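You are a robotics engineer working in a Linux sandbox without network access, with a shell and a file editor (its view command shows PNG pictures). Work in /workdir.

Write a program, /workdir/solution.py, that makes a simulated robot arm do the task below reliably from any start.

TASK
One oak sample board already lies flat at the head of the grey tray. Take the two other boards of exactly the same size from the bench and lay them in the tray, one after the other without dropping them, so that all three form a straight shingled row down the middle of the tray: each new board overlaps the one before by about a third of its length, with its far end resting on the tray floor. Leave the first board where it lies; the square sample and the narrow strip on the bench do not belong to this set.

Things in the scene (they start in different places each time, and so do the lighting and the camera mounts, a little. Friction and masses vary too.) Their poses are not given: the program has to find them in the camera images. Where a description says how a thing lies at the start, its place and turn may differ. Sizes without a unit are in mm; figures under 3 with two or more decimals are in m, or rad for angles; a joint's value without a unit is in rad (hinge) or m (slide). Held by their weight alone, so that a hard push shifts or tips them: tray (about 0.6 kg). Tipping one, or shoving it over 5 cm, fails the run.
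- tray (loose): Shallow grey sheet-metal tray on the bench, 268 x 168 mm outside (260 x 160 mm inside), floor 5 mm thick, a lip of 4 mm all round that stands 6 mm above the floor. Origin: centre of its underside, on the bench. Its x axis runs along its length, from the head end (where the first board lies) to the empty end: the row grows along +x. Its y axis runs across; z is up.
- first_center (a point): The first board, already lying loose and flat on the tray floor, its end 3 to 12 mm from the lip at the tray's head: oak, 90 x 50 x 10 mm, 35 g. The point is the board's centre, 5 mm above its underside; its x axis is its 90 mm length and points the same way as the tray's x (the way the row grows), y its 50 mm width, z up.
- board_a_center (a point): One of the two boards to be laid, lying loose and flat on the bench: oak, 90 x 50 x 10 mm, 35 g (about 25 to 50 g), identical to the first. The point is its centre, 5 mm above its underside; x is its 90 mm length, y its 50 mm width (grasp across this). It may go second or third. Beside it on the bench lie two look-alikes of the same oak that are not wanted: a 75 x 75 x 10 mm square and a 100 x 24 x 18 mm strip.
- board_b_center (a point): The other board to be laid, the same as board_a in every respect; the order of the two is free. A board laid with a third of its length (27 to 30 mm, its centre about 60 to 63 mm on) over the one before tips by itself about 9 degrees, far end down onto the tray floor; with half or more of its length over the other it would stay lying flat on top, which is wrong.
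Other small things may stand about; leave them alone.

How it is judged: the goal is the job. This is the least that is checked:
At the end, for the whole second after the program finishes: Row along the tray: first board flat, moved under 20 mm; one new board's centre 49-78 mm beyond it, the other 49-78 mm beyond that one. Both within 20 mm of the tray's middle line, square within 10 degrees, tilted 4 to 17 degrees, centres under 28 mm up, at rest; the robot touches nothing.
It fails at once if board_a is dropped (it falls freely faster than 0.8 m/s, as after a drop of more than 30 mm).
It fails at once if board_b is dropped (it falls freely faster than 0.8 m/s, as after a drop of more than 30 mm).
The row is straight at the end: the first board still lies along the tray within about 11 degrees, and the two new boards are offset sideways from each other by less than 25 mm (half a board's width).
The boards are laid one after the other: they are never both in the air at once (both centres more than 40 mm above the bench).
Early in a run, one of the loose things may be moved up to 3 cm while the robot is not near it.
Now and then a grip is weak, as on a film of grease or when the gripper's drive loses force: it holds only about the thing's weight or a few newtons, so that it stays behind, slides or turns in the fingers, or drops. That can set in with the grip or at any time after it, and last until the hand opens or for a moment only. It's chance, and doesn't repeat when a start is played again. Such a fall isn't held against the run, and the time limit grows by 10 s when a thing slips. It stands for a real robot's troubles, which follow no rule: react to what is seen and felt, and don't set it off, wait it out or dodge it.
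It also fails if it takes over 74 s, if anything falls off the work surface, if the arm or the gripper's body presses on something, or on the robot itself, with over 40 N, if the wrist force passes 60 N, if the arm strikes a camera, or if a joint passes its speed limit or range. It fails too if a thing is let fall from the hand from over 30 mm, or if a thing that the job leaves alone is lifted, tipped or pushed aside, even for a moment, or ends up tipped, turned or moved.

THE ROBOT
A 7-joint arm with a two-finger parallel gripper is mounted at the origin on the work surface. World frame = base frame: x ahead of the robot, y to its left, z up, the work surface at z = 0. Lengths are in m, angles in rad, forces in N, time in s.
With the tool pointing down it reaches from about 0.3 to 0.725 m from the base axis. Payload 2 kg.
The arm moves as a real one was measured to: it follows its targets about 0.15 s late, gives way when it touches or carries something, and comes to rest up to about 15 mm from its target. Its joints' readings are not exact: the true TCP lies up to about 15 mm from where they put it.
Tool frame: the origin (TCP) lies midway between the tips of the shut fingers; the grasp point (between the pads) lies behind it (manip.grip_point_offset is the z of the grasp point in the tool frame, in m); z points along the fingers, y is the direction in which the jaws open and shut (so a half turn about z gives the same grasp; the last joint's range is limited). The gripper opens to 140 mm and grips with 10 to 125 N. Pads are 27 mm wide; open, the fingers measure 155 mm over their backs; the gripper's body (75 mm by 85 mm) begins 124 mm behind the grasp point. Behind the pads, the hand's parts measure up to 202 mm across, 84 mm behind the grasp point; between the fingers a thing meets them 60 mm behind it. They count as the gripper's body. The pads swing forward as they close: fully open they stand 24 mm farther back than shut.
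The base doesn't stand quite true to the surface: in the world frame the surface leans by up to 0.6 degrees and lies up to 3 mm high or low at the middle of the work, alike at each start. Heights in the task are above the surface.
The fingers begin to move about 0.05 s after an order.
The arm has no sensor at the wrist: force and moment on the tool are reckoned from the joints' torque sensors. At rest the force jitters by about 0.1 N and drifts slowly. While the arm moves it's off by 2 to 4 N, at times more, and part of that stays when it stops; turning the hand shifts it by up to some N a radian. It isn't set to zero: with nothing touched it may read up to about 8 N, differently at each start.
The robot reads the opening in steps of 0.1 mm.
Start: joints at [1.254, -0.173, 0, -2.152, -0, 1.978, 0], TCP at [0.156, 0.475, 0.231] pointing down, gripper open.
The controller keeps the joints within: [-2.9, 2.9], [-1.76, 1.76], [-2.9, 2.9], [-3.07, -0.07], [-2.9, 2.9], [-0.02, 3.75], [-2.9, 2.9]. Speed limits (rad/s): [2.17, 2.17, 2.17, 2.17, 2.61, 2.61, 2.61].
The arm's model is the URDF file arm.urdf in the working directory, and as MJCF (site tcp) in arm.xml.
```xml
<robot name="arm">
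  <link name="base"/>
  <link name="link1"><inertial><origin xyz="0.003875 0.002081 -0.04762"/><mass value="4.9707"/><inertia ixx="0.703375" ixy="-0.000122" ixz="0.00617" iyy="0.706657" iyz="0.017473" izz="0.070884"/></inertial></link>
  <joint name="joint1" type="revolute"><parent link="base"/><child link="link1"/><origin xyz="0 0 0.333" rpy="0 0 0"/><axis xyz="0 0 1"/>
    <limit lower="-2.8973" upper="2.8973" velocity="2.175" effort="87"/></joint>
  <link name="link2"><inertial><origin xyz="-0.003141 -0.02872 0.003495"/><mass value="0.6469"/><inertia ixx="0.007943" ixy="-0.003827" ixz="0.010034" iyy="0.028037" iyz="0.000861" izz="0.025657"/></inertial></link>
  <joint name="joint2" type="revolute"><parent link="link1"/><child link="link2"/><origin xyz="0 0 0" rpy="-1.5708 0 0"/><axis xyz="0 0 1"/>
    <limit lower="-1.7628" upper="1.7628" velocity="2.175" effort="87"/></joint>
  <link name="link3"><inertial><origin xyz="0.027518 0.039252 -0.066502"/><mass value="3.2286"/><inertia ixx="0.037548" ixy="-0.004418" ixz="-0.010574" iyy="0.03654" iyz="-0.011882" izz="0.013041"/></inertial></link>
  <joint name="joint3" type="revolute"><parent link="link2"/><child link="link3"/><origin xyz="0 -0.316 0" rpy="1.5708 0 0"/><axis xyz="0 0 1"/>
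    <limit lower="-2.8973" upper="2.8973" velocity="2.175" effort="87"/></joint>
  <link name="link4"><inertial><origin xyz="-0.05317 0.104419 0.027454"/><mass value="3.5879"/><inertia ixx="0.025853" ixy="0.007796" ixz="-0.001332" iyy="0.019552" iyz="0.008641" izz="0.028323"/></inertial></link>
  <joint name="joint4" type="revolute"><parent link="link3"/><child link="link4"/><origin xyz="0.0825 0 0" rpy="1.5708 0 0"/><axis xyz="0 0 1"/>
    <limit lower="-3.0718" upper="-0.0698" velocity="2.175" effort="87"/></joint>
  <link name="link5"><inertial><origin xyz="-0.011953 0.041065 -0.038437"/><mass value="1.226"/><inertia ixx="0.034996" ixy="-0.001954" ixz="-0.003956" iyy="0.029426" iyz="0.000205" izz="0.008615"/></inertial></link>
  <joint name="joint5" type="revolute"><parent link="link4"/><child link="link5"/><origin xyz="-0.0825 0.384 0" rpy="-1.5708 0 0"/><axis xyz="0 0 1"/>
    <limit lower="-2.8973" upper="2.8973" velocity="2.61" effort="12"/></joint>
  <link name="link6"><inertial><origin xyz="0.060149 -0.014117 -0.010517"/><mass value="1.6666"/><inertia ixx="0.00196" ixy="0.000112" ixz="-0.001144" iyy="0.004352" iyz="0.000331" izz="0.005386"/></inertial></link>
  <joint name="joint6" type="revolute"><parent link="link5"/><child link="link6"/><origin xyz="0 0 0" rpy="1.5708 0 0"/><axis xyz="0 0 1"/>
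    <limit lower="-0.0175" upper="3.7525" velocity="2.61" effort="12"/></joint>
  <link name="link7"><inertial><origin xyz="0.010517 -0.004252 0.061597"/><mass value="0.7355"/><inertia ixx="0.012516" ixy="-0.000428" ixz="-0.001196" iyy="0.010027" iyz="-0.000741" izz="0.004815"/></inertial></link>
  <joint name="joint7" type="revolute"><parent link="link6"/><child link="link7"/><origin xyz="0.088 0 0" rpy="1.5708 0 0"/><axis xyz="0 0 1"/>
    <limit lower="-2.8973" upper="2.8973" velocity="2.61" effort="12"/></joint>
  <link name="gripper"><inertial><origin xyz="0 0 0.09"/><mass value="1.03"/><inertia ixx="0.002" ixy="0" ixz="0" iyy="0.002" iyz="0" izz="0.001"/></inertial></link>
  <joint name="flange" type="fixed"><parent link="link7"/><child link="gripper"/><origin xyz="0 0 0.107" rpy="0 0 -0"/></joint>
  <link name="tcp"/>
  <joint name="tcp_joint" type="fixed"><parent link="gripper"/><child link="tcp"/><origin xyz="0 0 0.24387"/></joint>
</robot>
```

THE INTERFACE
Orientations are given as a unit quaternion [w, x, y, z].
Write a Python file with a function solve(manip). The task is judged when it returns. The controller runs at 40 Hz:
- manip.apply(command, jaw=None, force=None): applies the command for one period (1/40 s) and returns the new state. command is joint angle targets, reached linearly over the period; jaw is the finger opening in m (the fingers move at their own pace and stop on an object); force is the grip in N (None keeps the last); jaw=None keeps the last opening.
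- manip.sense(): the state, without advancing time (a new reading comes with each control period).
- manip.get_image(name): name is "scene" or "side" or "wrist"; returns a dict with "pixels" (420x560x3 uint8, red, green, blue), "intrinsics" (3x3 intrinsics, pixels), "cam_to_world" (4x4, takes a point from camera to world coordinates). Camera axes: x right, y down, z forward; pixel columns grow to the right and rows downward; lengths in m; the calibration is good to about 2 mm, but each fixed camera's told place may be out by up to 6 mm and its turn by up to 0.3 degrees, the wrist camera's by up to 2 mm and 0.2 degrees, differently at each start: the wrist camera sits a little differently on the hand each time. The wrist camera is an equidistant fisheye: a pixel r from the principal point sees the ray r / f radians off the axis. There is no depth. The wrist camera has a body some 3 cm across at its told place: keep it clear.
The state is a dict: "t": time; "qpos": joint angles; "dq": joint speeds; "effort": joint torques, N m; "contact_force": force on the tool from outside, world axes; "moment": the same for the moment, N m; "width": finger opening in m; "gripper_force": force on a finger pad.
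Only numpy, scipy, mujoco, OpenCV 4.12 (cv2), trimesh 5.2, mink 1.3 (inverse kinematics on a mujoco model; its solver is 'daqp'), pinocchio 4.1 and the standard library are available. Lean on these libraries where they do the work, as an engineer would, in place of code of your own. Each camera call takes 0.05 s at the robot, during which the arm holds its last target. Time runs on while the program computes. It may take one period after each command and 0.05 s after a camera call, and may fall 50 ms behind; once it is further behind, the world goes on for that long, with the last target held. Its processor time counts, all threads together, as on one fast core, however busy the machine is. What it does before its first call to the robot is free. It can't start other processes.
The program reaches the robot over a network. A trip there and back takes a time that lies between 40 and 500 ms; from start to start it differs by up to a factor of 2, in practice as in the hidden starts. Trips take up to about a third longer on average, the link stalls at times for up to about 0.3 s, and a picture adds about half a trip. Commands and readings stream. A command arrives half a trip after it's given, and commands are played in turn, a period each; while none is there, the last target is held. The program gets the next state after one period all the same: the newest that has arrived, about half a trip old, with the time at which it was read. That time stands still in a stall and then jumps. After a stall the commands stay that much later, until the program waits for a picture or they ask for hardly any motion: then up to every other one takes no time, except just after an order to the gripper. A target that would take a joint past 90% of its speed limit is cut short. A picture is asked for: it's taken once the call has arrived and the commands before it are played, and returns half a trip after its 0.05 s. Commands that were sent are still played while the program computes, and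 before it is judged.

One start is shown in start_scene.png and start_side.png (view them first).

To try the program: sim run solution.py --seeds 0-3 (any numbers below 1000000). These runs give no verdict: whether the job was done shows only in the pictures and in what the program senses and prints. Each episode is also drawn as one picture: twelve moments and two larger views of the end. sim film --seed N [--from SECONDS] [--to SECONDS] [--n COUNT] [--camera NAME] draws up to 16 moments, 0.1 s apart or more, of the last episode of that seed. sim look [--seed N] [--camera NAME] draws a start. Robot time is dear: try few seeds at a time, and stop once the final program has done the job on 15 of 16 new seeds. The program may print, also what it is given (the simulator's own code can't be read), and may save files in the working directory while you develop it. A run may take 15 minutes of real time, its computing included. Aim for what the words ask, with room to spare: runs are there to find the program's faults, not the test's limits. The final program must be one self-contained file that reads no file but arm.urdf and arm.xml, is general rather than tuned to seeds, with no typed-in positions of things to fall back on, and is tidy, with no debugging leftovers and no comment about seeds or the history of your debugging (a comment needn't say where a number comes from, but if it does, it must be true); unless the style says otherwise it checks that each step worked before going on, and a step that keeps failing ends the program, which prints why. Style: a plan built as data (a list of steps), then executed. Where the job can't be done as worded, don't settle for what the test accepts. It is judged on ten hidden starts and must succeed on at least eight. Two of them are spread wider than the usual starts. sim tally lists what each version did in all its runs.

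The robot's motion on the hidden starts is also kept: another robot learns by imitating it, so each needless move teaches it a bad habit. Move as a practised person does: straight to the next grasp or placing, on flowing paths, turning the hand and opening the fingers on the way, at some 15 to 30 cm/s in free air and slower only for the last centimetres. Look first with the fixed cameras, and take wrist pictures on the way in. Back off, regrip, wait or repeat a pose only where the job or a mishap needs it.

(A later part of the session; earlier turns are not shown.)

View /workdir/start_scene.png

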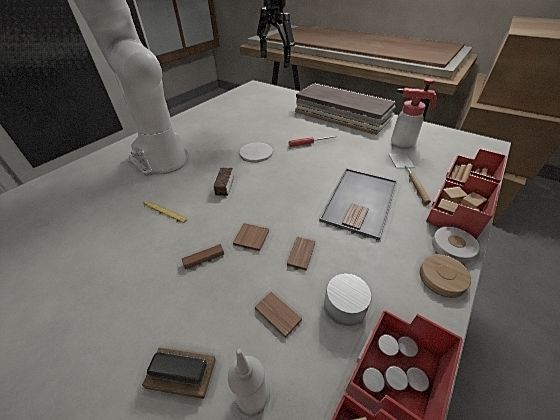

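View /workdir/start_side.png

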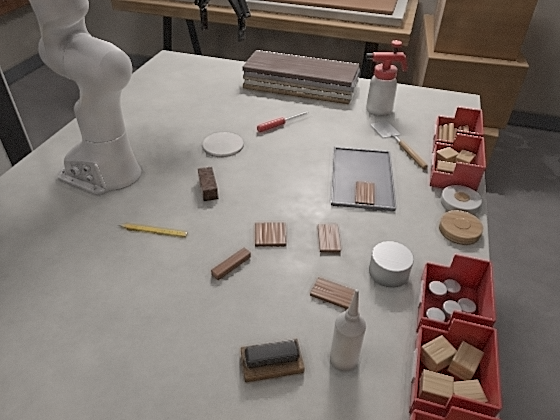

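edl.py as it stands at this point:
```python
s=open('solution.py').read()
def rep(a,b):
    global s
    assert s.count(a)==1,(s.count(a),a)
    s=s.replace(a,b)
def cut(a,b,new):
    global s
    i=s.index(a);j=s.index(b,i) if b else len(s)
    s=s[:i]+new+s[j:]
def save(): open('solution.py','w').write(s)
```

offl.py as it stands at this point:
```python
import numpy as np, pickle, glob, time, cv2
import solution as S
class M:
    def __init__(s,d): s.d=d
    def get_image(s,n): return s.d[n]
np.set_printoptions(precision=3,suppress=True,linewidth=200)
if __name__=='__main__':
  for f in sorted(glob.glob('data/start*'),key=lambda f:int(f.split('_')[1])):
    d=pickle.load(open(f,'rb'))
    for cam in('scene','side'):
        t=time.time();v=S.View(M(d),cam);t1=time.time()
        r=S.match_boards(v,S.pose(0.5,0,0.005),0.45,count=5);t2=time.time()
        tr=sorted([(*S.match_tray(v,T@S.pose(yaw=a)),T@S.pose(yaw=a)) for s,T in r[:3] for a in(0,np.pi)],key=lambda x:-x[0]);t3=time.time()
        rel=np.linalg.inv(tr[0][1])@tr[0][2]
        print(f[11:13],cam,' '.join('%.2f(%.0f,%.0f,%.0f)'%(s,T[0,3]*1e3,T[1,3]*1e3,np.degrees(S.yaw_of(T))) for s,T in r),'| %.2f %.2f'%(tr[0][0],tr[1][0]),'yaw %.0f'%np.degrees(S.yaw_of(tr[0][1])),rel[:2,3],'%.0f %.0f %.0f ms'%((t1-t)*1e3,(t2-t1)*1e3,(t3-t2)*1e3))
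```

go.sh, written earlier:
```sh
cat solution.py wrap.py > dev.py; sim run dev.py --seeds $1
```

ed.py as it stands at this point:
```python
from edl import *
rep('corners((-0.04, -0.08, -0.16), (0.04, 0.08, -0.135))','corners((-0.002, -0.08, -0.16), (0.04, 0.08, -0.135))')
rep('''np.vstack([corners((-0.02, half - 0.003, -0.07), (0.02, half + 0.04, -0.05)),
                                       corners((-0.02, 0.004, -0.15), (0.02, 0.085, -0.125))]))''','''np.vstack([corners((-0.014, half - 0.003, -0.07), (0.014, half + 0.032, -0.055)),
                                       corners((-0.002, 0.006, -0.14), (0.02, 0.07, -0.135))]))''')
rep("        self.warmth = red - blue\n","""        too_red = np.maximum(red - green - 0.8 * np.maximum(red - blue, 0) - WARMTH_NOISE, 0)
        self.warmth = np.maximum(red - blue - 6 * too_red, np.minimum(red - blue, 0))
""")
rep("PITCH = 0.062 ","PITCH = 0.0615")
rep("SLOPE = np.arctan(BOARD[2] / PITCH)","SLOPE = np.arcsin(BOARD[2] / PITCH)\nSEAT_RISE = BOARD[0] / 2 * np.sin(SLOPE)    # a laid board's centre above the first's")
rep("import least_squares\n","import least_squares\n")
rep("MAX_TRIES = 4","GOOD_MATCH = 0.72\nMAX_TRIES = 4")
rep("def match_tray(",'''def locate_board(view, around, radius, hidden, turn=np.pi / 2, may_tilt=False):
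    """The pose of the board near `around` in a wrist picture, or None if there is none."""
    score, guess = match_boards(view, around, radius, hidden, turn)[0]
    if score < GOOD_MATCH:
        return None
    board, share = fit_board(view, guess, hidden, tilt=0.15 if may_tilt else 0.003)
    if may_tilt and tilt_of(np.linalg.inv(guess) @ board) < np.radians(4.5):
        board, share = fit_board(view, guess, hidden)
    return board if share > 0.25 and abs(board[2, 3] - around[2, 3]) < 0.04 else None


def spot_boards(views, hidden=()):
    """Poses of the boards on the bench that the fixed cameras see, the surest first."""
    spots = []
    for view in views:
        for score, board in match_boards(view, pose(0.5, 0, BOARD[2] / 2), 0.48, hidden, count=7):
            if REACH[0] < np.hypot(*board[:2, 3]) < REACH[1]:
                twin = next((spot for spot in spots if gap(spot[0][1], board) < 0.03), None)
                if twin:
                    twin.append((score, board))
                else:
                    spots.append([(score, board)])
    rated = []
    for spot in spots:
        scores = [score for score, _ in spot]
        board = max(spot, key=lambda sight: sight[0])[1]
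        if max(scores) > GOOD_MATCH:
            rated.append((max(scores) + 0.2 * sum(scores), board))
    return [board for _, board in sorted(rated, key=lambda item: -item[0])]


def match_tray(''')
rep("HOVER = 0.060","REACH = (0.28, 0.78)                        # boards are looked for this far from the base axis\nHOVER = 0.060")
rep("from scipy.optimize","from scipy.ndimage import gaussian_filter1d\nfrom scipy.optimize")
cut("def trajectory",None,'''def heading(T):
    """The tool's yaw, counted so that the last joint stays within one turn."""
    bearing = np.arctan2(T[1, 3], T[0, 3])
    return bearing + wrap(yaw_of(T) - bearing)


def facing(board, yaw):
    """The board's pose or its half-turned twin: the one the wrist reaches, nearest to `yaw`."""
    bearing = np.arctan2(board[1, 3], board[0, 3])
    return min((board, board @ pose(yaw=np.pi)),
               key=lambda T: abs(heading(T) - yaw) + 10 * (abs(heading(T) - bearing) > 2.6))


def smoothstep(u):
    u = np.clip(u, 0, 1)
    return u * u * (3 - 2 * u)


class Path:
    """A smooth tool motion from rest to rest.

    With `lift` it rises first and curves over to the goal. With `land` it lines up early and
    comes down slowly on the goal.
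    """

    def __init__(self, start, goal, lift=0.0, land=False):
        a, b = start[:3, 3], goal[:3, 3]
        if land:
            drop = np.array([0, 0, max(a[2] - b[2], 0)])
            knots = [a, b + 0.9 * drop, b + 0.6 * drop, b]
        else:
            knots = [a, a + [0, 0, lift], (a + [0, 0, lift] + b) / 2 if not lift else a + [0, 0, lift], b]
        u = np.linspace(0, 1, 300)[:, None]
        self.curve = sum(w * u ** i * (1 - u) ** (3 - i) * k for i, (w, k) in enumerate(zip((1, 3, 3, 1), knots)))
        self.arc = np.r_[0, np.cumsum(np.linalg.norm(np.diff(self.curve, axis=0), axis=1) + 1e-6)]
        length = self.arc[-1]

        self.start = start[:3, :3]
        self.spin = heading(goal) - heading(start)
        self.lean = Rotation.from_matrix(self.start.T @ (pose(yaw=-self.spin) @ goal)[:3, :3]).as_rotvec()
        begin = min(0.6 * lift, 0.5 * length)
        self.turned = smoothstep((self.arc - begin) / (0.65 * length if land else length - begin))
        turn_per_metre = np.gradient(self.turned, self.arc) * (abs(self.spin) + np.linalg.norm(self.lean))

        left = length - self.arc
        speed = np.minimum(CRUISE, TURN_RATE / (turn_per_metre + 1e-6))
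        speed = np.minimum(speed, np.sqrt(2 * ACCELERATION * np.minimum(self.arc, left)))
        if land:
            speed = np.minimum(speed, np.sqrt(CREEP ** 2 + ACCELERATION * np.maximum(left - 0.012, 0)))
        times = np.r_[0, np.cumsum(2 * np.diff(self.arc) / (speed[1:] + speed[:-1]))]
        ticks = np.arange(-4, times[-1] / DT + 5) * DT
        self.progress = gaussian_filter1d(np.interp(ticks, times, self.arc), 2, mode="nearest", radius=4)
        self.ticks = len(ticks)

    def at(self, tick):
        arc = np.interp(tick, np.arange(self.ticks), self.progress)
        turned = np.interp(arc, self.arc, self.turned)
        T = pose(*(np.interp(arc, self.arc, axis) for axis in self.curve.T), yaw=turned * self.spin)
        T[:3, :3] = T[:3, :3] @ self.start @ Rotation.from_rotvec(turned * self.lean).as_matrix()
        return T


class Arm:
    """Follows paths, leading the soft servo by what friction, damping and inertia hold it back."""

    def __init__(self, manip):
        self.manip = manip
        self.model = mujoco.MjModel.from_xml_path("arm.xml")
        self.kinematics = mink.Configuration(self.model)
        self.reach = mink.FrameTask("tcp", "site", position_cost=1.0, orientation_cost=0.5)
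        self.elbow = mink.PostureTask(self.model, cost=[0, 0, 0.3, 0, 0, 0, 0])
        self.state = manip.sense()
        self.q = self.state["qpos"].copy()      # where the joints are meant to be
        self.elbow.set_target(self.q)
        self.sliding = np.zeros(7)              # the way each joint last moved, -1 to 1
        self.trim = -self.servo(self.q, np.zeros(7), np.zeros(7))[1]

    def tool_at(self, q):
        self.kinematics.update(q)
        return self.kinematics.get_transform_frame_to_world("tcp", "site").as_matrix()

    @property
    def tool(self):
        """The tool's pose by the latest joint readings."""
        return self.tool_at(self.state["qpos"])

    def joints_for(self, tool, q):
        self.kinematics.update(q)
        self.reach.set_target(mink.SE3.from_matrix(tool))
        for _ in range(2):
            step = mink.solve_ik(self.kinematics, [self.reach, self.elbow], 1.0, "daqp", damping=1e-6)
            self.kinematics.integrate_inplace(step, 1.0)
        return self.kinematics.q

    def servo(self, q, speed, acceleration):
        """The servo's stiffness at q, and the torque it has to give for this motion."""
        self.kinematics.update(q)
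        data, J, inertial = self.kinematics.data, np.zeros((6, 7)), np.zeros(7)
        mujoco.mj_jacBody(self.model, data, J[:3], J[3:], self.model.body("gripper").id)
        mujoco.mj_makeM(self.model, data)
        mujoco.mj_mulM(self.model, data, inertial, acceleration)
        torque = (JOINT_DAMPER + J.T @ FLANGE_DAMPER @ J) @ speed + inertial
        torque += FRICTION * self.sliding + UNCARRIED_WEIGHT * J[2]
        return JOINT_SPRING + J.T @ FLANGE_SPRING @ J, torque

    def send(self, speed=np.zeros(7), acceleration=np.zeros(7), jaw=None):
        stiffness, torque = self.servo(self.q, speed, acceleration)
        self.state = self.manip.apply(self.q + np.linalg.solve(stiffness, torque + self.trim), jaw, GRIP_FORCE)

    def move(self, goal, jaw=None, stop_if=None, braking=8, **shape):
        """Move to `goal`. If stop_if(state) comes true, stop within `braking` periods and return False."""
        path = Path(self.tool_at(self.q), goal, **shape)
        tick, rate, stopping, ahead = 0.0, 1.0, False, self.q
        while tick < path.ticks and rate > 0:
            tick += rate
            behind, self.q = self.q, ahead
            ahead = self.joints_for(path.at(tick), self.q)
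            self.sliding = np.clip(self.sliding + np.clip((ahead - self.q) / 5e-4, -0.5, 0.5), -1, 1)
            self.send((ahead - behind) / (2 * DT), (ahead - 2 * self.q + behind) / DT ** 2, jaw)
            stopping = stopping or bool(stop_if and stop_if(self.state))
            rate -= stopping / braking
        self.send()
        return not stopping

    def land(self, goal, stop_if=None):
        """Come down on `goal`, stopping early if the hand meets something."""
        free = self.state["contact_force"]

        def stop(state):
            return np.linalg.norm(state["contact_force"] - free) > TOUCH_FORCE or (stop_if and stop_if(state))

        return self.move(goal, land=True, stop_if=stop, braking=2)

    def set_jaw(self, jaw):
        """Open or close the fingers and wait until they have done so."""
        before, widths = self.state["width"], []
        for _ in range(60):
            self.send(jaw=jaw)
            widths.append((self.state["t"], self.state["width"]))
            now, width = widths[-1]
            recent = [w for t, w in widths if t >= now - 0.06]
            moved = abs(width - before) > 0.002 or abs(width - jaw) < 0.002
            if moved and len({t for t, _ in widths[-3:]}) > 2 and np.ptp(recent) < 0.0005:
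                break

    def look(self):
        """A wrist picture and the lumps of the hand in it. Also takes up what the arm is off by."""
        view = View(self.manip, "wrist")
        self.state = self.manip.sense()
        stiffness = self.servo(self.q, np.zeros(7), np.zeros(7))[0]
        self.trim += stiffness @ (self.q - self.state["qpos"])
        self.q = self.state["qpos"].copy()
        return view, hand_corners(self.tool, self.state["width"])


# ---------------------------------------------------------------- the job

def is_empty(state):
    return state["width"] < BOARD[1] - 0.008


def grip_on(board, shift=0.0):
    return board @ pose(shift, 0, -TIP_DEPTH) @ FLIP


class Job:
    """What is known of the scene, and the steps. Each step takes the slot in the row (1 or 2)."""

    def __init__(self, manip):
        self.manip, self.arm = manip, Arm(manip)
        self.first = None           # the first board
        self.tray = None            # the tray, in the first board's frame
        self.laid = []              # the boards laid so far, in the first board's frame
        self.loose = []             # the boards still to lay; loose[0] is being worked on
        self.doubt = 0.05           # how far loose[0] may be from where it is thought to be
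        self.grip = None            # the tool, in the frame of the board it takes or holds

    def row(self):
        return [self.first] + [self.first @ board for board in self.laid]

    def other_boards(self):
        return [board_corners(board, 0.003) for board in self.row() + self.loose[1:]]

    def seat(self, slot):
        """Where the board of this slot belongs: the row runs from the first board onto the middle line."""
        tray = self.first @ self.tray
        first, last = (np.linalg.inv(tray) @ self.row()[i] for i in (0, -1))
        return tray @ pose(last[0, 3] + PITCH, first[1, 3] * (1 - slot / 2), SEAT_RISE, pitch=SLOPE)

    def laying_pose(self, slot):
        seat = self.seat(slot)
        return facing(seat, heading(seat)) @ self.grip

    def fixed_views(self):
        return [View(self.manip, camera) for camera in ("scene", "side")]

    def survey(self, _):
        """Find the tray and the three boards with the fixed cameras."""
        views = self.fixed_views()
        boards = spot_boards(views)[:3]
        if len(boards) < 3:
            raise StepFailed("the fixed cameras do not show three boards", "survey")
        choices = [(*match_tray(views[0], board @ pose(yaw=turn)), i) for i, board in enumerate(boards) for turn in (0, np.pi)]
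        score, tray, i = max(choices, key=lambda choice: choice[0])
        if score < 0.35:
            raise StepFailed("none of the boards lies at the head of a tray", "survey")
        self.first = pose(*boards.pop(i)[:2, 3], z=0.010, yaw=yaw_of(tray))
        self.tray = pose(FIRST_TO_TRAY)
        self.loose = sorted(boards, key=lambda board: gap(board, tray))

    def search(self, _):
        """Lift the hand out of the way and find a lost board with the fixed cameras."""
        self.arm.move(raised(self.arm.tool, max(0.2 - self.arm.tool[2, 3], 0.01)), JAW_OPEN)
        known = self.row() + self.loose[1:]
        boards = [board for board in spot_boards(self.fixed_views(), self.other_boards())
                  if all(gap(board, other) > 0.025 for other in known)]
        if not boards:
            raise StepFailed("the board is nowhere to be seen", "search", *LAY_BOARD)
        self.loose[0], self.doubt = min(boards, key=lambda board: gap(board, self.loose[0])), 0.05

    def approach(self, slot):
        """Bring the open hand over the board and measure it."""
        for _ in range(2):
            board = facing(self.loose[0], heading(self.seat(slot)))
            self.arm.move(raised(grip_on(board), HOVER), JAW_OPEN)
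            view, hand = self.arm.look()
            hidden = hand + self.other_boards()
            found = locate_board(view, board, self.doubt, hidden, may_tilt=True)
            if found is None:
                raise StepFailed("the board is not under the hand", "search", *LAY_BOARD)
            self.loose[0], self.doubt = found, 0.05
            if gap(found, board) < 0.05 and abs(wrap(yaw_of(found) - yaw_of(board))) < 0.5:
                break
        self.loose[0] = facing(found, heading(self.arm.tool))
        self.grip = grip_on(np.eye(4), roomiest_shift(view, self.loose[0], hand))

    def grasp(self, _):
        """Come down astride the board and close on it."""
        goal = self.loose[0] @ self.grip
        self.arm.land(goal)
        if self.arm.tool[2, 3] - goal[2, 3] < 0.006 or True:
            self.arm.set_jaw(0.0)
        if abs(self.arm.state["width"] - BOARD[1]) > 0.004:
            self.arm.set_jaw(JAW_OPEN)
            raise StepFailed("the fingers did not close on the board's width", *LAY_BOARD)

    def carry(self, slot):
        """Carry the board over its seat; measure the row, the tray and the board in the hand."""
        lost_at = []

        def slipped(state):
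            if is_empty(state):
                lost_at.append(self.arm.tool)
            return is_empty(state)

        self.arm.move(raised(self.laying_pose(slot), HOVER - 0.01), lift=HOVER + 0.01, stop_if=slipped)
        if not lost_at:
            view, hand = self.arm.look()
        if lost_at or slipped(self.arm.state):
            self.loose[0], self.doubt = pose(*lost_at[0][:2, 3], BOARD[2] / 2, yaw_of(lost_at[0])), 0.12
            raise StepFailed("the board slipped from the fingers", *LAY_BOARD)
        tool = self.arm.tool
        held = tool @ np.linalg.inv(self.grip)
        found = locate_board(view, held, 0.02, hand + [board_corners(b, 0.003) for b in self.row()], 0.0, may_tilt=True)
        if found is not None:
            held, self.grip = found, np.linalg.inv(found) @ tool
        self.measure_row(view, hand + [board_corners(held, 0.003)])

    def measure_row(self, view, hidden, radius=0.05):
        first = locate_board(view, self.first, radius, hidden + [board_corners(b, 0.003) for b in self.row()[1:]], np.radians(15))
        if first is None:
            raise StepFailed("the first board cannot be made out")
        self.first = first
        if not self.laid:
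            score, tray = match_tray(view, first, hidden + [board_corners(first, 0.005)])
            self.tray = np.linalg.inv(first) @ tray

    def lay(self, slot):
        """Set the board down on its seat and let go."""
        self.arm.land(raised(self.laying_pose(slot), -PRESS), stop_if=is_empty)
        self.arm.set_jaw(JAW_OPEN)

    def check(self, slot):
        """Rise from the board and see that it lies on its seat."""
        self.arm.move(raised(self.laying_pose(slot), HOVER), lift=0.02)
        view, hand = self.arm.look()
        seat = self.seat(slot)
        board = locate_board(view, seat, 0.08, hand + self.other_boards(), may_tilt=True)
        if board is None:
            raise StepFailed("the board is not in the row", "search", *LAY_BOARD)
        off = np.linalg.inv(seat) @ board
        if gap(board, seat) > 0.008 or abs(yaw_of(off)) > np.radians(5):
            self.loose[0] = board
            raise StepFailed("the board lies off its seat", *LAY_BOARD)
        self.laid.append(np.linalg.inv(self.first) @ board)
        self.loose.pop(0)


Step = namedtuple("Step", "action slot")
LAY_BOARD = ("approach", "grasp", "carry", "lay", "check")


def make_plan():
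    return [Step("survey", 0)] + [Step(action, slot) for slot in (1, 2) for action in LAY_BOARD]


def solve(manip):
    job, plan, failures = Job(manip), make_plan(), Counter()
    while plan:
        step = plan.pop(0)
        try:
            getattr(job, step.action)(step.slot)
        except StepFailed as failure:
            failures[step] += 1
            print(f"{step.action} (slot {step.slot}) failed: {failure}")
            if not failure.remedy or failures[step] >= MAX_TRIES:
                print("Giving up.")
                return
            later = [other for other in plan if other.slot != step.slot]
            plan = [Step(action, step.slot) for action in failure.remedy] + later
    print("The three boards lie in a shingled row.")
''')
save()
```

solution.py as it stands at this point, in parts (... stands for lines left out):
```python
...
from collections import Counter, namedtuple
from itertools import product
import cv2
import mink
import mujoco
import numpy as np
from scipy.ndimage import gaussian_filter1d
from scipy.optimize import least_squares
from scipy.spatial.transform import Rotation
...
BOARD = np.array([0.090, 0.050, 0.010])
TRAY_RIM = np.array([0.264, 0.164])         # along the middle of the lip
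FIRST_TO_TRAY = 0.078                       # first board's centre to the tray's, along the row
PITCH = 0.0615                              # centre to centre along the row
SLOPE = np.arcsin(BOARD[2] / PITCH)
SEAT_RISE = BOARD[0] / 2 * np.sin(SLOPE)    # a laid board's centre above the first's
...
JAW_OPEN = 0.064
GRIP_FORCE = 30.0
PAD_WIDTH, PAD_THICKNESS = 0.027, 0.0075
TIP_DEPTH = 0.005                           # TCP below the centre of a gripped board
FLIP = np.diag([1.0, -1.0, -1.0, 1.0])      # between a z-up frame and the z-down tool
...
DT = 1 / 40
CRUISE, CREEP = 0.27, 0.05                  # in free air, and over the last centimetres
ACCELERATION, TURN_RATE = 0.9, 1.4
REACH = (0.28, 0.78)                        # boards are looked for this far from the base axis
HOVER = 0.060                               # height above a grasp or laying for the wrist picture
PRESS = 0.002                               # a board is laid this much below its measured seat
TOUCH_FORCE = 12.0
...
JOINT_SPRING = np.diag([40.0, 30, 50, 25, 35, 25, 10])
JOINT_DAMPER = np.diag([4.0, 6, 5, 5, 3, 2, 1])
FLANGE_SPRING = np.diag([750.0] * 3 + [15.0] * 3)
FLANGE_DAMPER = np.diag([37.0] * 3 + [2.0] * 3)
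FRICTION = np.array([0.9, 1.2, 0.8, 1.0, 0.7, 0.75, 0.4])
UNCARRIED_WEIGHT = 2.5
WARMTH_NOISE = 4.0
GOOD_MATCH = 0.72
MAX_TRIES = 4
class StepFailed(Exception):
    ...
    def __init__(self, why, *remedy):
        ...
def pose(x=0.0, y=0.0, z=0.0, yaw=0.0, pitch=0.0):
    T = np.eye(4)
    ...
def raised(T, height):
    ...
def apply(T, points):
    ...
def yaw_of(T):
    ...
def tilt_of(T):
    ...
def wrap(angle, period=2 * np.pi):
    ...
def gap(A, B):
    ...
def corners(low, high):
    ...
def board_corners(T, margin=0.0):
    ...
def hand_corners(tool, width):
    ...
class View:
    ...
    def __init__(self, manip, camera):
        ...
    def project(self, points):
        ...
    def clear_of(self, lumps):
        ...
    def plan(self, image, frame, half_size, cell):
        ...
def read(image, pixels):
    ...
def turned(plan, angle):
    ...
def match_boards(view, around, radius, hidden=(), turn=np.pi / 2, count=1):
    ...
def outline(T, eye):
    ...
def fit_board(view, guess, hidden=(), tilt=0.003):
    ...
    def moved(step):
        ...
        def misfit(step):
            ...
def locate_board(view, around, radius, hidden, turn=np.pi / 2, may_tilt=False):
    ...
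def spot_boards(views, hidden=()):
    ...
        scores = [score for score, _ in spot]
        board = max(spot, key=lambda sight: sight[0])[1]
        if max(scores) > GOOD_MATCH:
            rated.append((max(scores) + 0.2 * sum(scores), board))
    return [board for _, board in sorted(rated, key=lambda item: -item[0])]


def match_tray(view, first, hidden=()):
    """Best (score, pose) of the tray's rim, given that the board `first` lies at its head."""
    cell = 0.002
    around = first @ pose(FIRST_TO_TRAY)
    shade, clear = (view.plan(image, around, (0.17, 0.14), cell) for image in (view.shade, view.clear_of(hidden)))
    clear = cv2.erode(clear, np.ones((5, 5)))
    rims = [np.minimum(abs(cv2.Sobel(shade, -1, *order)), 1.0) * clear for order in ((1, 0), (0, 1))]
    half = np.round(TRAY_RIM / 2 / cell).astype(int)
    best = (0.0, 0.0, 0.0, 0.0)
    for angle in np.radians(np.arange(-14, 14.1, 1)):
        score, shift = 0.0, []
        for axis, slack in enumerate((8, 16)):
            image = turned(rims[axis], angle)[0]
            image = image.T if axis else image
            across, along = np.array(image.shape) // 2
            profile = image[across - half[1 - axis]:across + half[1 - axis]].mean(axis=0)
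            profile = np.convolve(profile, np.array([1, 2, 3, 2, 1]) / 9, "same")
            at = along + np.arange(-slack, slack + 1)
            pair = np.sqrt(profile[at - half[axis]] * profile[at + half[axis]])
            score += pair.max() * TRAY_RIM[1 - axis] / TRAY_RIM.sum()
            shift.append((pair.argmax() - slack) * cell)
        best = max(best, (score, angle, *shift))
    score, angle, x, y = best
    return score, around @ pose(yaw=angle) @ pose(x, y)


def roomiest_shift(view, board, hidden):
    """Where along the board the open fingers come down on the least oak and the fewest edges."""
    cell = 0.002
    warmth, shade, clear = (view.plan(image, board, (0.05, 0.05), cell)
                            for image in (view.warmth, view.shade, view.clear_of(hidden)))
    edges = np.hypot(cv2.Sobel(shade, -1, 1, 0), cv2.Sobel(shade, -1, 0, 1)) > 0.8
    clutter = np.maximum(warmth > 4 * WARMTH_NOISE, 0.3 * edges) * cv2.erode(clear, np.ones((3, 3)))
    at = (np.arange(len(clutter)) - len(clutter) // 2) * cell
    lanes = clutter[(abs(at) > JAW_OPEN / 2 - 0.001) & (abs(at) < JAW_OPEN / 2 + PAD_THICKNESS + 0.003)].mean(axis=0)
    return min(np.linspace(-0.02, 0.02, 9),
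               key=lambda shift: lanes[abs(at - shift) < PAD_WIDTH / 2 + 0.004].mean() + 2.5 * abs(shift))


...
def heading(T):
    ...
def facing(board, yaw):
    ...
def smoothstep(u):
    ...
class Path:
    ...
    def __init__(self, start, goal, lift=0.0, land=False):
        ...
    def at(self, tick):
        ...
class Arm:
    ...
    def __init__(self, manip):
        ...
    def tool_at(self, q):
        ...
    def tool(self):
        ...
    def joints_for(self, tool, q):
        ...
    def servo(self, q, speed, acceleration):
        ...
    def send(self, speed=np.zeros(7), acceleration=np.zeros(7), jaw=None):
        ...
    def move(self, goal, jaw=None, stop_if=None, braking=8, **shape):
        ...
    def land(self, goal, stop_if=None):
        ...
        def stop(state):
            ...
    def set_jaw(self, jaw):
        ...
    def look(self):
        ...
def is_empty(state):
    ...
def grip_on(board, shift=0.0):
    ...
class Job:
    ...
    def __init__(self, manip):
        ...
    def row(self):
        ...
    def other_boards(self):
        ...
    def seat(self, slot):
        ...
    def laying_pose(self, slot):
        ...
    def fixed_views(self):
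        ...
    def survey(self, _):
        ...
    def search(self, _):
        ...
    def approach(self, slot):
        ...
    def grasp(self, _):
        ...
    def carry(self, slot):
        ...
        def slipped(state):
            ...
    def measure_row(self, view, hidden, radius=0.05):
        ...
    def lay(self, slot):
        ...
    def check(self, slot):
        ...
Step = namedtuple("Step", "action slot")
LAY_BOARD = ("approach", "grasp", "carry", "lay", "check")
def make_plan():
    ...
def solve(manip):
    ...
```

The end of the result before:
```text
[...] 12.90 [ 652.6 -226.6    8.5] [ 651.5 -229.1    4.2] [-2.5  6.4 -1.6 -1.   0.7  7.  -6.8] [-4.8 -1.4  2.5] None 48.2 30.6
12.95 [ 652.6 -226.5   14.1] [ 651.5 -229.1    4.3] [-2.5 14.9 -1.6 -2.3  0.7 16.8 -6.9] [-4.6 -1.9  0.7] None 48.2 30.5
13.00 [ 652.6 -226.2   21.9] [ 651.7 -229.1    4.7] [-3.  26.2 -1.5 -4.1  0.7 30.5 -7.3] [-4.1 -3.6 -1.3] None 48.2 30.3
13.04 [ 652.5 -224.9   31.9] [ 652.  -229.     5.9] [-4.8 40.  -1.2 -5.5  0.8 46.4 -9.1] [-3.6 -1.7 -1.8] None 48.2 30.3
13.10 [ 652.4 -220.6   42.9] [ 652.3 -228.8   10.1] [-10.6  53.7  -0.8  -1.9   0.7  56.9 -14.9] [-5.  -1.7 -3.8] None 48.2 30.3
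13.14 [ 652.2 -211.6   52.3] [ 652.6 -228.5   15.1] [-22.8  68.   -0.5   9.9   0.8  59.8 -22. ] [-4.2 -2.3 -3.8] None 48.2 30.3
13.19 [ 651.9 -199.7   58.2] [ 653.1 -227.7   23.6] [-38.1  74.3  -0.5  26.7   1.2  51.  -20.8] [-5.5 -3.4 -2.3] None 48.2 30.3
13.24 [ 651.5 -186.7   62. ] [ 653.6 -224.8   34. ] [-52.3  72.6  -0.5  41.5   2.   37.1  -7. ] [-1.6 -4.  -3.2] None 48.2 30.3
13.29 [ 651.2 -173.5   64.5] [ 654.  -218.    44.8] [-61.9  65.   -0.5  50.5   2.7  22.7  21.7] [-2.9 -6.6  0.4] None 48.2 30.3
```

```bash
cd /workdir; cat > ed.py <<'E'
from edl import *
cut("def match_tray(","def roomiest_shift",'''def match_tray(view, first, hidden=()):
    """Best (score, pose) of the tray's rim, given that the board `first` lies at its head."""
    cell = 0.002
    around = first @ pose(FIRST_TO_TRAY)
    shade, clear = (view.plan(image, around, (0.17, 0.14), cell) for image in (view.shade, view.clear_of(hidden)))
    clear = cv2.erode(clear, np.ones((5, 5)))
    slopes = [np.clip(cv2.Sobel(shade, -1, *order), -2, 2) * clear for order in ((1, 0), (0, 1))]
    layers = np.dstack([*slopes, clear])
    half = np.round(TRAY_RIM / 2 / cell).astype(int)
    matches = []
    for angle in np.radians(np.arange(-14, 14.1, 0.5)):
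        image = turned(layers, angle)[0]
        sharpness, score, shift = 0.0, 0.0, []
        for axis, slack in enumerate((8, 18)):
            band = image.swapaxes(0, axis)
            across, along = np.array(band.shape[:2]) // 2
            sums = band[across - half[1 - axis]:across + half[1 - axis]].sum(axis=0)
            profile = abs(sums[:, axis]) / (sums[:, 2] + 15)
            rims = along + np.arange(-slack, slack + 1) + np.array([[-1], [1]]) * half[axis]
            sharpness += np.sum(profile[rims] ** 2 * sums[rims, 2])
            pair = np.sqrt(gaussian_filter1d(profile, 1.5)[rims].prod(axis=0))
            score += pair.max() * TRAY_RIM[1 - axis] / TRAY_RIM.sum()
            shift.append((pair.argmax() - slack) * cell)
        matches.append((sharpness, score, angle, *shift))
    _, score, angle, x, y = max(matches)
    return score, around @ pose(yaw=angle) @ pose(x, y)


''')
cut("        left = length - self.arc\n","        times = np.r_",'''        tangent = np.gradient(self.curve, self.arc, axis=0)
        bend = np.linalg.norm(np.gradient(tangent, self.arc, axis=0), axis=1)
        limit = np.minimum(TURN_RATE / (turn_per_metre + 1e-6), np.sqrt(ACCELERATION / (bend + 1e-6)))
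        limit = np.clip(limit, 0.002, np.where(land & (self.arc > length - 0.012), CREEP, CRUISE))
        limit[[0, -1]] = 0
        speed = np.sqrt(np.min(limit ** 2 + 2 * ACCELERATION * abs(self.arc[:, None] - self.arc), axis=1))
''')
save()
E
python ed.py; python offl.py | cut -d'|' -f2 | paste - -
cat > o4.py <<'E'
from offl import *
import sys
for f in sorted(glob.glob('data/run*')):
  L=pickle.load(open(f,'rb'));out=[]
  for j,ar,a,kw,r in L['ev']:
    if r is not None and len(a)==3 and abs(a[2]-np.radians(15))<1e-6:
        v=S.View(M({'wrist':L['ims'][j][2]}),'wrist')
        sc,T=S.match_tray(v,r,a[1]+[S.board_corners(r,.005)]);rel=np.linalg.inv(T)@r
        out.append('%.2f y%.1f yaw%.1f'%(sc,rel[1,3]*1e3,np.degrees(S.yaw_of(rel))))
  for k,n,im,st in L['ims'][:2]:
    v=S.View(M({n:im}),n);best=max([(*S.match_tray(v,b@S.pose(yaw=t)),b@S.pose(yaw=t)) for b in S.spot_boards([v])[:3] for t in(0,np.pi)],key=lambda x:x[0])
    F,sh=S.fit_board(v,S.raised(best[2],.005));sc,T=S.match_tray(v,F);rel=np.linalg.inv(T)@F
    out.append('| %.2f y%.1f yaw%.1f'%(sc,rel[1,3]*1e3,np.degrees(S.yaw_of(rel))))
  print(f,*out)
E
python o4.py; bash go.sh 2-5
```

```text
 0.63 0.19 yaw 108 [-0.07  -0.008] 9 86 162 ms	 0.59 0.17 yaw 108 [-0.072 -0.009] 3 71 156 ms
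 0.71 0.22 yaw 71 [-0.074  0.006] 3 75 161 ms	 0.75 0.23 yaw 71 [-0.074  0.004] 3 80 163 ms
 0.65 0.21 yaw 94 [-0.084  0.001] 4 87 163 ms	 0.58 0.18 yaw 93 [-0.082 -0.002] 4 80 158 ms
 0.79 0.22 yaw 74 [-0.074  0.001] 4 69 159 ms	 0.75 0.21 yaw 74 [-0.076  0.001] 3 68 158 ms
 0.57 0.17 yaw 83 [-0.072  0.   ] 3 68 155 ms	 0.59 0.16 yaw 82 [-0.078 -0.001] 3 66 155 ms
 0.59 0.22 yaw 74 [-0.074 -0.002] 3 67 157 ms	 0.69 0.22 yaw 74 [-0.078 -0.004] 3 70 156 ms
 0.64 0.22 yaw 86 [-0.068  0.002] 3 74 159 ms	 0.62 0.17 yaw 85 [-0.078  0.001] 3 75 156 ms
 0.74 0.24 yaw 79 [-0.08   0.003] 3 65 157 ms	 0.47 0.14 yaw 79 [-0.084  0.007] 4 77 159 ms
 0.60 0.19 yaw 101 [-0.074  0.005] 4 75 159 ms	 0.39 0.11 yaw 102 [-0.076 -0.001] 3 78 159 ms
 0.62 0.19 yaw 102 [-0.078 -0.001] 3 64 155 ms	 0.41 0.12 yaw 102 [-0.082  0.001] 3 66 156 ms
 0.59 0.20 yaw 76 [-0.074 -0.005] 3 64 161 ms	 0.55 0.20 yaw 76 [-0.076 -0.005] 3 64 153 ms
 0.78 0.23 yaw 72 [-0.084  0.011] 3 64 158 ms	 0.48 0.14 yaw 72 [-0.078  0.003] 3 62 154 ms
data/run_214994_3946.pkl 0.43 y-8.0 yaw0.0 0.65 y-8.6 yaw-1.0 | 0.47 y-8.0 yaw-0.0 | 0.46 y-6.0 yaw-0.0
seed 2: ran (20.52 s, 0.47 s of it while the program computed)
  peaks (forces smoothed over 0.04 s; joint_speed as a share of its limit): {'wrist_N': 11.41, 'joint_speed': 0.38}
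  printed:
       tray 0.81 first in tray [-74.   -5.4   0. ] y1.0 t0.0
    survey 0 t=0.0 w=140.0 gf=0
       look err [-0.5 -0.4 -2.7] [-0.7  0.3  0.  -7.3  0.   9.3  0.3]
       locate 0.90 ['0.77/2.6/z6.3', '0.78/0.1/z3.9'] [695.5 -86.4   3.9] y63.3 t0.1 | rel [24.  -4.9 -1.1] y-4.2 t0.1
    approach 1 t=4.4 w=64.1 gf=0
    grasp 1 t=5.7 w=48.2 gf=31 err [ 3.7 -0.8  5.9] dF [-3.7 -1.7  3. ] shift 0
       look err [ 0.4  2.  -0.8] [ 0.   3.   0.8  3.1  4.5  0.7 -8. ]
       locate 0.90 ['0.31/1.6/z64.7', '0.31/0.0/z63.7'] [628.2 142.6  63.7] y74.7 t9.1 | rel [ 0.6  1.  -2.8] y0.3 t0.0
       locate 0.89 ['0.64/0.0/z16.2'] [613.8  69.3  16.2] y70.3 t0.0 | rel [-10.8  -5.2   6.2] y-3.7 t0.0
       tray 0.44 first in tray [-62.    4.7   0. ] y-2.0 t0.0
    carry 1 t=7.5 w=48.2 gf=31
    lay 1 t=8.8 w=63.9 gf=0 err [-2.1 -1.1  0.7] dF [ 0.  -3.9  0.2] shift -1
       look err [ 0.6 -0.7  0.5] [ 0.6  0.4  0.2  1.5 -4.8 -1.1  9. ]
       locate 0.93 ['0.55/0.9/z28.3', '0.55/0.0/z28.4'] [633.1 122.   28.4] y72.0 t9.4 | rel [-6.2 -0.1  3.9] y-0.3 t0.0
    check 1 t=9.9 w=64.1 gf=0
       look err [-2.7 -0.8  0.2] [ 3.7 -2.9 -6.9 -3.4  1.1 -2.4 -2.3]
       locate 0.92 ['1.00/1.8/z5.9', '1.00/0.0/z4.9'] [ 547.5 -370.3    4.9] y64.0 t0.0 | rel [-10.7   5.8  -0.1] y-3.5 t0.0
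    approach 2 t=12.4 w=64.1 gf=0
    grasp 2 t=13.7 w=48.2 gf=31 err [ 1.5 -1.2  2.9] dF [ 1.4  1.9 -0.4] shift 0
       look err [ 0.4  1.7 -0.4] [ 0.1 -0.   1.5 -1.5  0.7  4.4 -6.1]
       locate 0.92 ['0.29/0.3/z72.2', '0.29/0.0/z72.1'] [654.2 183.1  72.1] y72.5 t9.2 | rel [ 1.6  0.7 -0.8] y-0.2 t0.0
       locate 0.92 ['0.52/0.0/z17.7'] [613.7  69.3  17.7] y70.2 t0.0 | rel [-0.   0.1  1.5] y-0.2 t0.0
    carry 2 t=16.7 w=48.2 gf=31
    lay 2 t=18.0 w=63.9 gf=0 err [-1.7 -0.6  0.8] dF [ 0.7 -0.3  0.7] shift -2
       look err [0.9 0.4 0.2] [-0.   3.6  0.9  6.3 -1.5 -3.2  7.8]
       locate 0.94 ['0.55/3.4/z28.4', '0.55/0.0/z27.4'] [653.4 176.6  27.4] y72.0 t9.4 | rel [-3.6 -0.2  1.8] y-0.2 t0.0
    check 2 t=19.2 w=64.1 gf=0
    The three boards lie in a shingled row.
    data/run_215095_4900.pkl
seed 3: ran (18.94 s, 0.44 s of it while the program computed)
  peaks (forces smoothed over 0.04 s; joint_speed as a share of its limit): {'wrist_N': 13.74, 'joint_speed': 0.54}
  printed:
       tray 0.65 first in tray [-83.9   0.8   0. ] y-3.5 t0.0
    survey 0 t=0.0 w=140.0 gf=0
       look err [ 0.9 -0.6 -2.8] [-0.8  2.8  0.  -5.3  0.  13.3  0.1]
       locate 0.92 ['0.83/0.8/z6.5', '0.83/0.0/z5.9'] [ 592.7 -111.7    5.9] y-0.8 t0.0 | rel [ 2.8 -7.3  0.9] y-0.8 t0.0
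    approach 1 t=4.2 w=64.1 gf=0
    grasp 1 t=5.4 w=48.2 gf=31 err [-0.8 -5.9  3.1] dF [ 0.8 -1.4 -2.2] shift 0
       look err [-2.5  0.1 -0.5] [-2.5  0.3  2.8  0.9  4.  -7.8 -9.2]
       locate 0.89 ['0.32/12.4/z80.4'] [586.2 105.5  80.4] y97.3 t21.6 | rel [-1.8 -2.4 13.4] y3.1 t12.4
       locate 0.90 ['0.62/0.0/z15.6'] [595.8  33.   15.6] y90.9 t0.0 | rel [-10.9  -5.2   5.6] y-2.6 t0.0
       tray 0.44 first in tray [-62.   0.  -0.] y-1.5 t0.0
    carry 1 t=7.8 w=48.2 gf=31
    lay 1 t=8.9 w=63.9 gf=0 err [-2.5 -0.2  3.1] dF [-2.5  0.5  1.4] shift 6
       look err [1.5 0.6 0.3] [ 1.4  2.  -0.8  3.2  0.6  1.   1.6]
       locate 0.89 ['0.58/1.6/z25.5', '0.59/0.0/z25.7'] [593.7  96.3  25.7] y89.6 t9.4 | rel [ 1.4 -0.6  3. ] y-2.8 t0.0
    check 1 t=9.9 w=64.1 gf=0
       look err [-0.8 -2.1  0.4] [-2.3 -3.  -0.8 -4.2 -2.2  4.2  5.4]
       locate 0.94 ['1.00/2.0/z8.4', '1.00/0.0/z7.6'] [ 529.4 -213.9    7.6] y29.7 t0.0 | rel [-23.5   6.    2.6] y-0.3 t0.0
    approach 2 t=11.8 w=64.1 gf=0
    grasp 2 t=13.1 w=48.2 gf=31 err [-0.5  1.3  0.7] dF [-0.4  2.4 -0.8] shift 0
       look err [-1.5  2.5 -0.9] [ 0.2  1.2  4.  -0.   0.3 -1.1 -4.6]
       locate 0.92 ['0.31/1.2/z71.4', '0.31/0.0/z70.5'] [588.3 162.5  70.5] y93.1 t9.3 | rel [ 2.5  0.6 -1.2] y0.2 t0.0
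       locate 0.91 ['0.53/0.0/z17.0'] [597.2  33.3  17. ] y90.8 t0.0 | rel [ 0.3 -1.4  1.4] y-0.1 t0.0
    carry 2 t=15.4 w=48.2 gf=31
    lay 2 t=16.6 w=63.9 gf=0 err [-1.5 -1.   0.6] dF [-1.7  1.1  0.1] shift -3
       look err [ 0.9 -0.3  0.4] [-0.3  1.9  1.1  3.8 -4.  -2.5  8.9]
       locate 0.92 ['0.54/0.6/z28.3', '0.55/0.0/z27.9'] [592.3 154.3  27.9] y92.0 t9.4 | rel [-4.3  0.   2.9] y-0.3 t0.0
    check 2 t=17.6 w=64.1 gf=0
    The three boards lie in a shingled row.
    data/run_215094_4904.pkl
seed 4: ran (20.87 s, 0.47 s of it while the program computed)
  peaks (forces smoothed over 0.04 s; joint_speed as a share of its limit): {'wrist_N': 15.15, 'joint_speed': 0.35}
  printed:
       tray 0.59 first in tray [-74.  -2.   0.] y1.5 t0.0
    survey 0 t=0.0 w=140.0 gf=0
       look err [-2.2 -0.4 -0.9] [-5.9 -4.4  4.  -9.8  0.   5.7 -0.9]
       locate 0.93 ['0.79/2.0/z5.2', '0.79/0.0/z3.9'] [ 629.4 -197.5    3.9] y4.7 t0.0 | rel [  3.9 -12.5  -1.1] y-2.8 t0.0
    approach 1 t=4.7 w=64.1 gf=0
    grasp 1 t=5.9 w=48.3 gf=36 err [ 2.3 -7.2  4.6] dF [-4.5  1.7 23.5] shift 0
       look err [ 1.   3.  -2.3] [ 3.3  6.6 -0.5  3.3  2.8  5.2 -6.1]
       locate 0.83 ['0.30/0.6/z62.6', '0.30/0.0/z62.4'] [565.1 147.5  62.4] y75.1 t9.2 | rel [-0.6  0.3 -2.7] y1.1 t0.0
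       locate 0.91 ['0.74/0.0/z13.9'] [561.4  71.6  13.9] y71.0 t0.0 | rel [-10.2 -17.8   3.9] y-2.5 t0.0
       tray 0.40 first in tray [-62.    1.4   0. ] y-1.0 t0.0
    carry 1 t=8.2 w=48.2 gf=31
    lay 1 t=9.6 w=63.9 gf=0 err [-1.6 -1.1  0.8] dF [-1.2 -2.6  2.4] shift 1
       look err [ 0.8 -0.4  0.3] [ 1.1  1.9 -0.4  3.6 -3.8 -2.4  8.9]
       locate 0.93 ['0.55/1.6/z26.7', '0.56/0.0/z26.8'] [580.6 125.2  26.8] y72.0 t9.4 | rel [-5.4 -1.   4.7] y0.0 t0.0
    check 1 t=10.6 w=64.1 gf=0
       look err [-2.2 -0.1 -0.1] [-1.6 -1.8 -0.5 -2.1  0.  -3.3 -1.6]
       locate 0.90 ['1.00/2.6/z3.6', '1.00/0.1/z1.7'] [ 510.3 -326.4    1.7] y70.2 t0.1 | rel [ 9.3 12.9 -3.3] y-4.8 t0.1
    approach 2 t=13.1 w=64.1 gf=0
    grasp 2 t=14.3 w=48.3 gf=30 err [1.8 0.  5.7] dF [ 1.3 -0.8  0.1] shift 0
       look err [ 0.1  2.8 -0.3] [-4.  -0.3  7.1 -1.6  0.1  4.8 -5.1]
       locate 0.91 ['0.31/2.0/z68.6', '0.31/0.0/z67.4'] [598.9 186.5  67.4] y72.5 t9.1 | rel [ 0.4  0.5 -3.5] y0.1 t0.0
       locate 0.92 ['0.52/0.0/z14.6'] [561.2  71.1  14.6] y70.2 t0.0 | rel [-0.6  0.   0.6] y-0.8 t0.0
    carry 2 t=17.3 w=48.3 gf=30
    lay 2 t=18.5 w=63.9 gf=0 err [-1.7 -0.7  0.8] dF [0.2 1.5 0.2] shift -0
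       look err [0.8 0.2 0.2] [-1.4  2.6  2.1  4.7 -1.8 -2.7  7.8]
       locate 0.93 ['0.55/2.5/z28.2', '0.55/0.0/z28.0'] [600.1 178.4  28. ] y70.6 t9.4 | rel [-5.2 -1.   5.4] y-0.6 t0.0
    check 2 t=19.5 w=64.1 gf=0
    The three boards lie in a shingled row.
    data/run_215095_4901.pkl
seed 5: ran (21.02 s, 0.46 s of it while the program computed)
  peaks (forces smoothed over 0.04 s; joint_speed as a share of its limit): {'wrist_N': 16.87, 'joint_speed': 0.42}
  printed:
       tray 0.58 first in tray [-66.   -1.4   0. ] y1.0 t0.0
    survey 0 t=0.0 w=140.0 gf=0
       look err [-0.6 -0.6 -3. ] [-1.1  5.6 -0.1 -1.5  0.   5.3 -0.1]
       locate 0.92 ['0.97/0.4/z4.5', '0.97/0.0/z4.4'] [505.4  -3.9   4.4] y-21.3 t0.0 | rel [ 3.5 -1.5 -0.6] y1.2 t0.0
    approach 1 t=3.8 w=64.1 gf=0
    grasp 1 t=5.0 w=48.3 gf=30 err [ 0.4 -5.1  3.9] dF [1.6 3.3 1.3] shift 0
       look err [-0.2  2.3 -0.8] [-2.1 -0.9  3.5 -3.7  3.4  6.7 -6.2]
       locate 0.80 ['0.32/1.1/z65.5', '0.32/0.0/z64.8'] [590.1 200.6  64.8] y81.4 t9.0 | rel [-0.7  1.2 -1.8] y-0.4 t0.0
       locate 0.90 ['0.73/0.0/z18.5'] [591.3 118.7  18.5] y78.4 t0.0 | rel [-18.1 -11.5   8.5] y-3.1 t0.0
       tray 0.53 first in tray [-62.   -3.3  -0. ] y-2.0 t0.0
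    carry 1 t=7.5 w=48.3 gf=30
    lay 1 t=8.9 w=63.9 gf=0 err [-1.5 -1.2  0.4] dF [ 0.  -1.1  2.3] shift 1
       look err [ 1.  -0.4  0.2] [ 0.5  2.5  0.3  4.2 -4.4 -2.4  7.8]
       locate 0.92 ['0.53/2.0/z30.3', '0.54/0.0/z30.0'] [599.6 174.5  30. ] y79.9 t9.4 | rel [-5.8 -0.5  3.3] y-0.5 t0.0
    check 1 t=9.9 w=64.1 gf=0
       look err [-2.6 -1.4  0.4] [  5.8  -1.4 -10.3   0.3  -1.8  -4.8  -2.1]
       locate 0.91 ['0.71/1.6/z2.6', '0.71/0.0/z0.8'] [ 406.6 -341.3    0.8] y-12.3 t0.0 | rel [ 21.3 -14.6  -4.2] y2.7 t0.0
    approach 2 t=12.7 w=64.1 gf=0
    grasp 2 t=14.1 w=48.3 gf=36 err [-0.6 -5.8  5.1] dF [ 0.1 -0.3 11.1] shift 0
       look err [-0.5  2.2 -0.7] [-2.4 -1.7  4.4 -4.6  1.5  6.3 -6.2]
       locate 0.89 ['0.33/3.0/z73.9', '0.32/0.0/z71.5'] [605.7 237.4  71.5] y80.3 t9.1 | rel [ 0.1  1.5 -3.6] y-0.5 t0.0
       locate 0.93 ['0.52/0.0/z19.7'] [591.  119.   19.7] y78.5 t0.0 | rel [0.2 0.3 1.2] y0.1 t0.0
    carry 2 t=17.4 w=48.3 gf=30
    lay 2 t=18.6 w=63.9 gf=0 err [-1.8 -0.7  0.3] dF [0.2 0.4 2.2] shift -0
       look err [0.7 0.4 0.2] [-0.   3.   0.9  5.2 -1.6 -2.8  8. ]
       locate 0.92 ['0.53/3.5/z20.3', '0.52/0.0/z21.6'] [607.1 233.1  21.6] y80.9 t9.4 | rel [-1.7 -0.4 -5.7] y0.4 t0.0
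    check 2 t=19.6 w=64.1 gf=0
    The three boards lie in a shingled row.
    data/run_215095_4903.pkl
seed 2 drawn, picture: /workdir/pics/film_18_2.png
seed 3 drawn, picture: /workdir/pics/film_18_3.png
seed 4 drawn, picture: /workdir/pics/film_18_4.png
seed 5 drawn, picture: /workdir/pics/film_18_5.png
4 run
```

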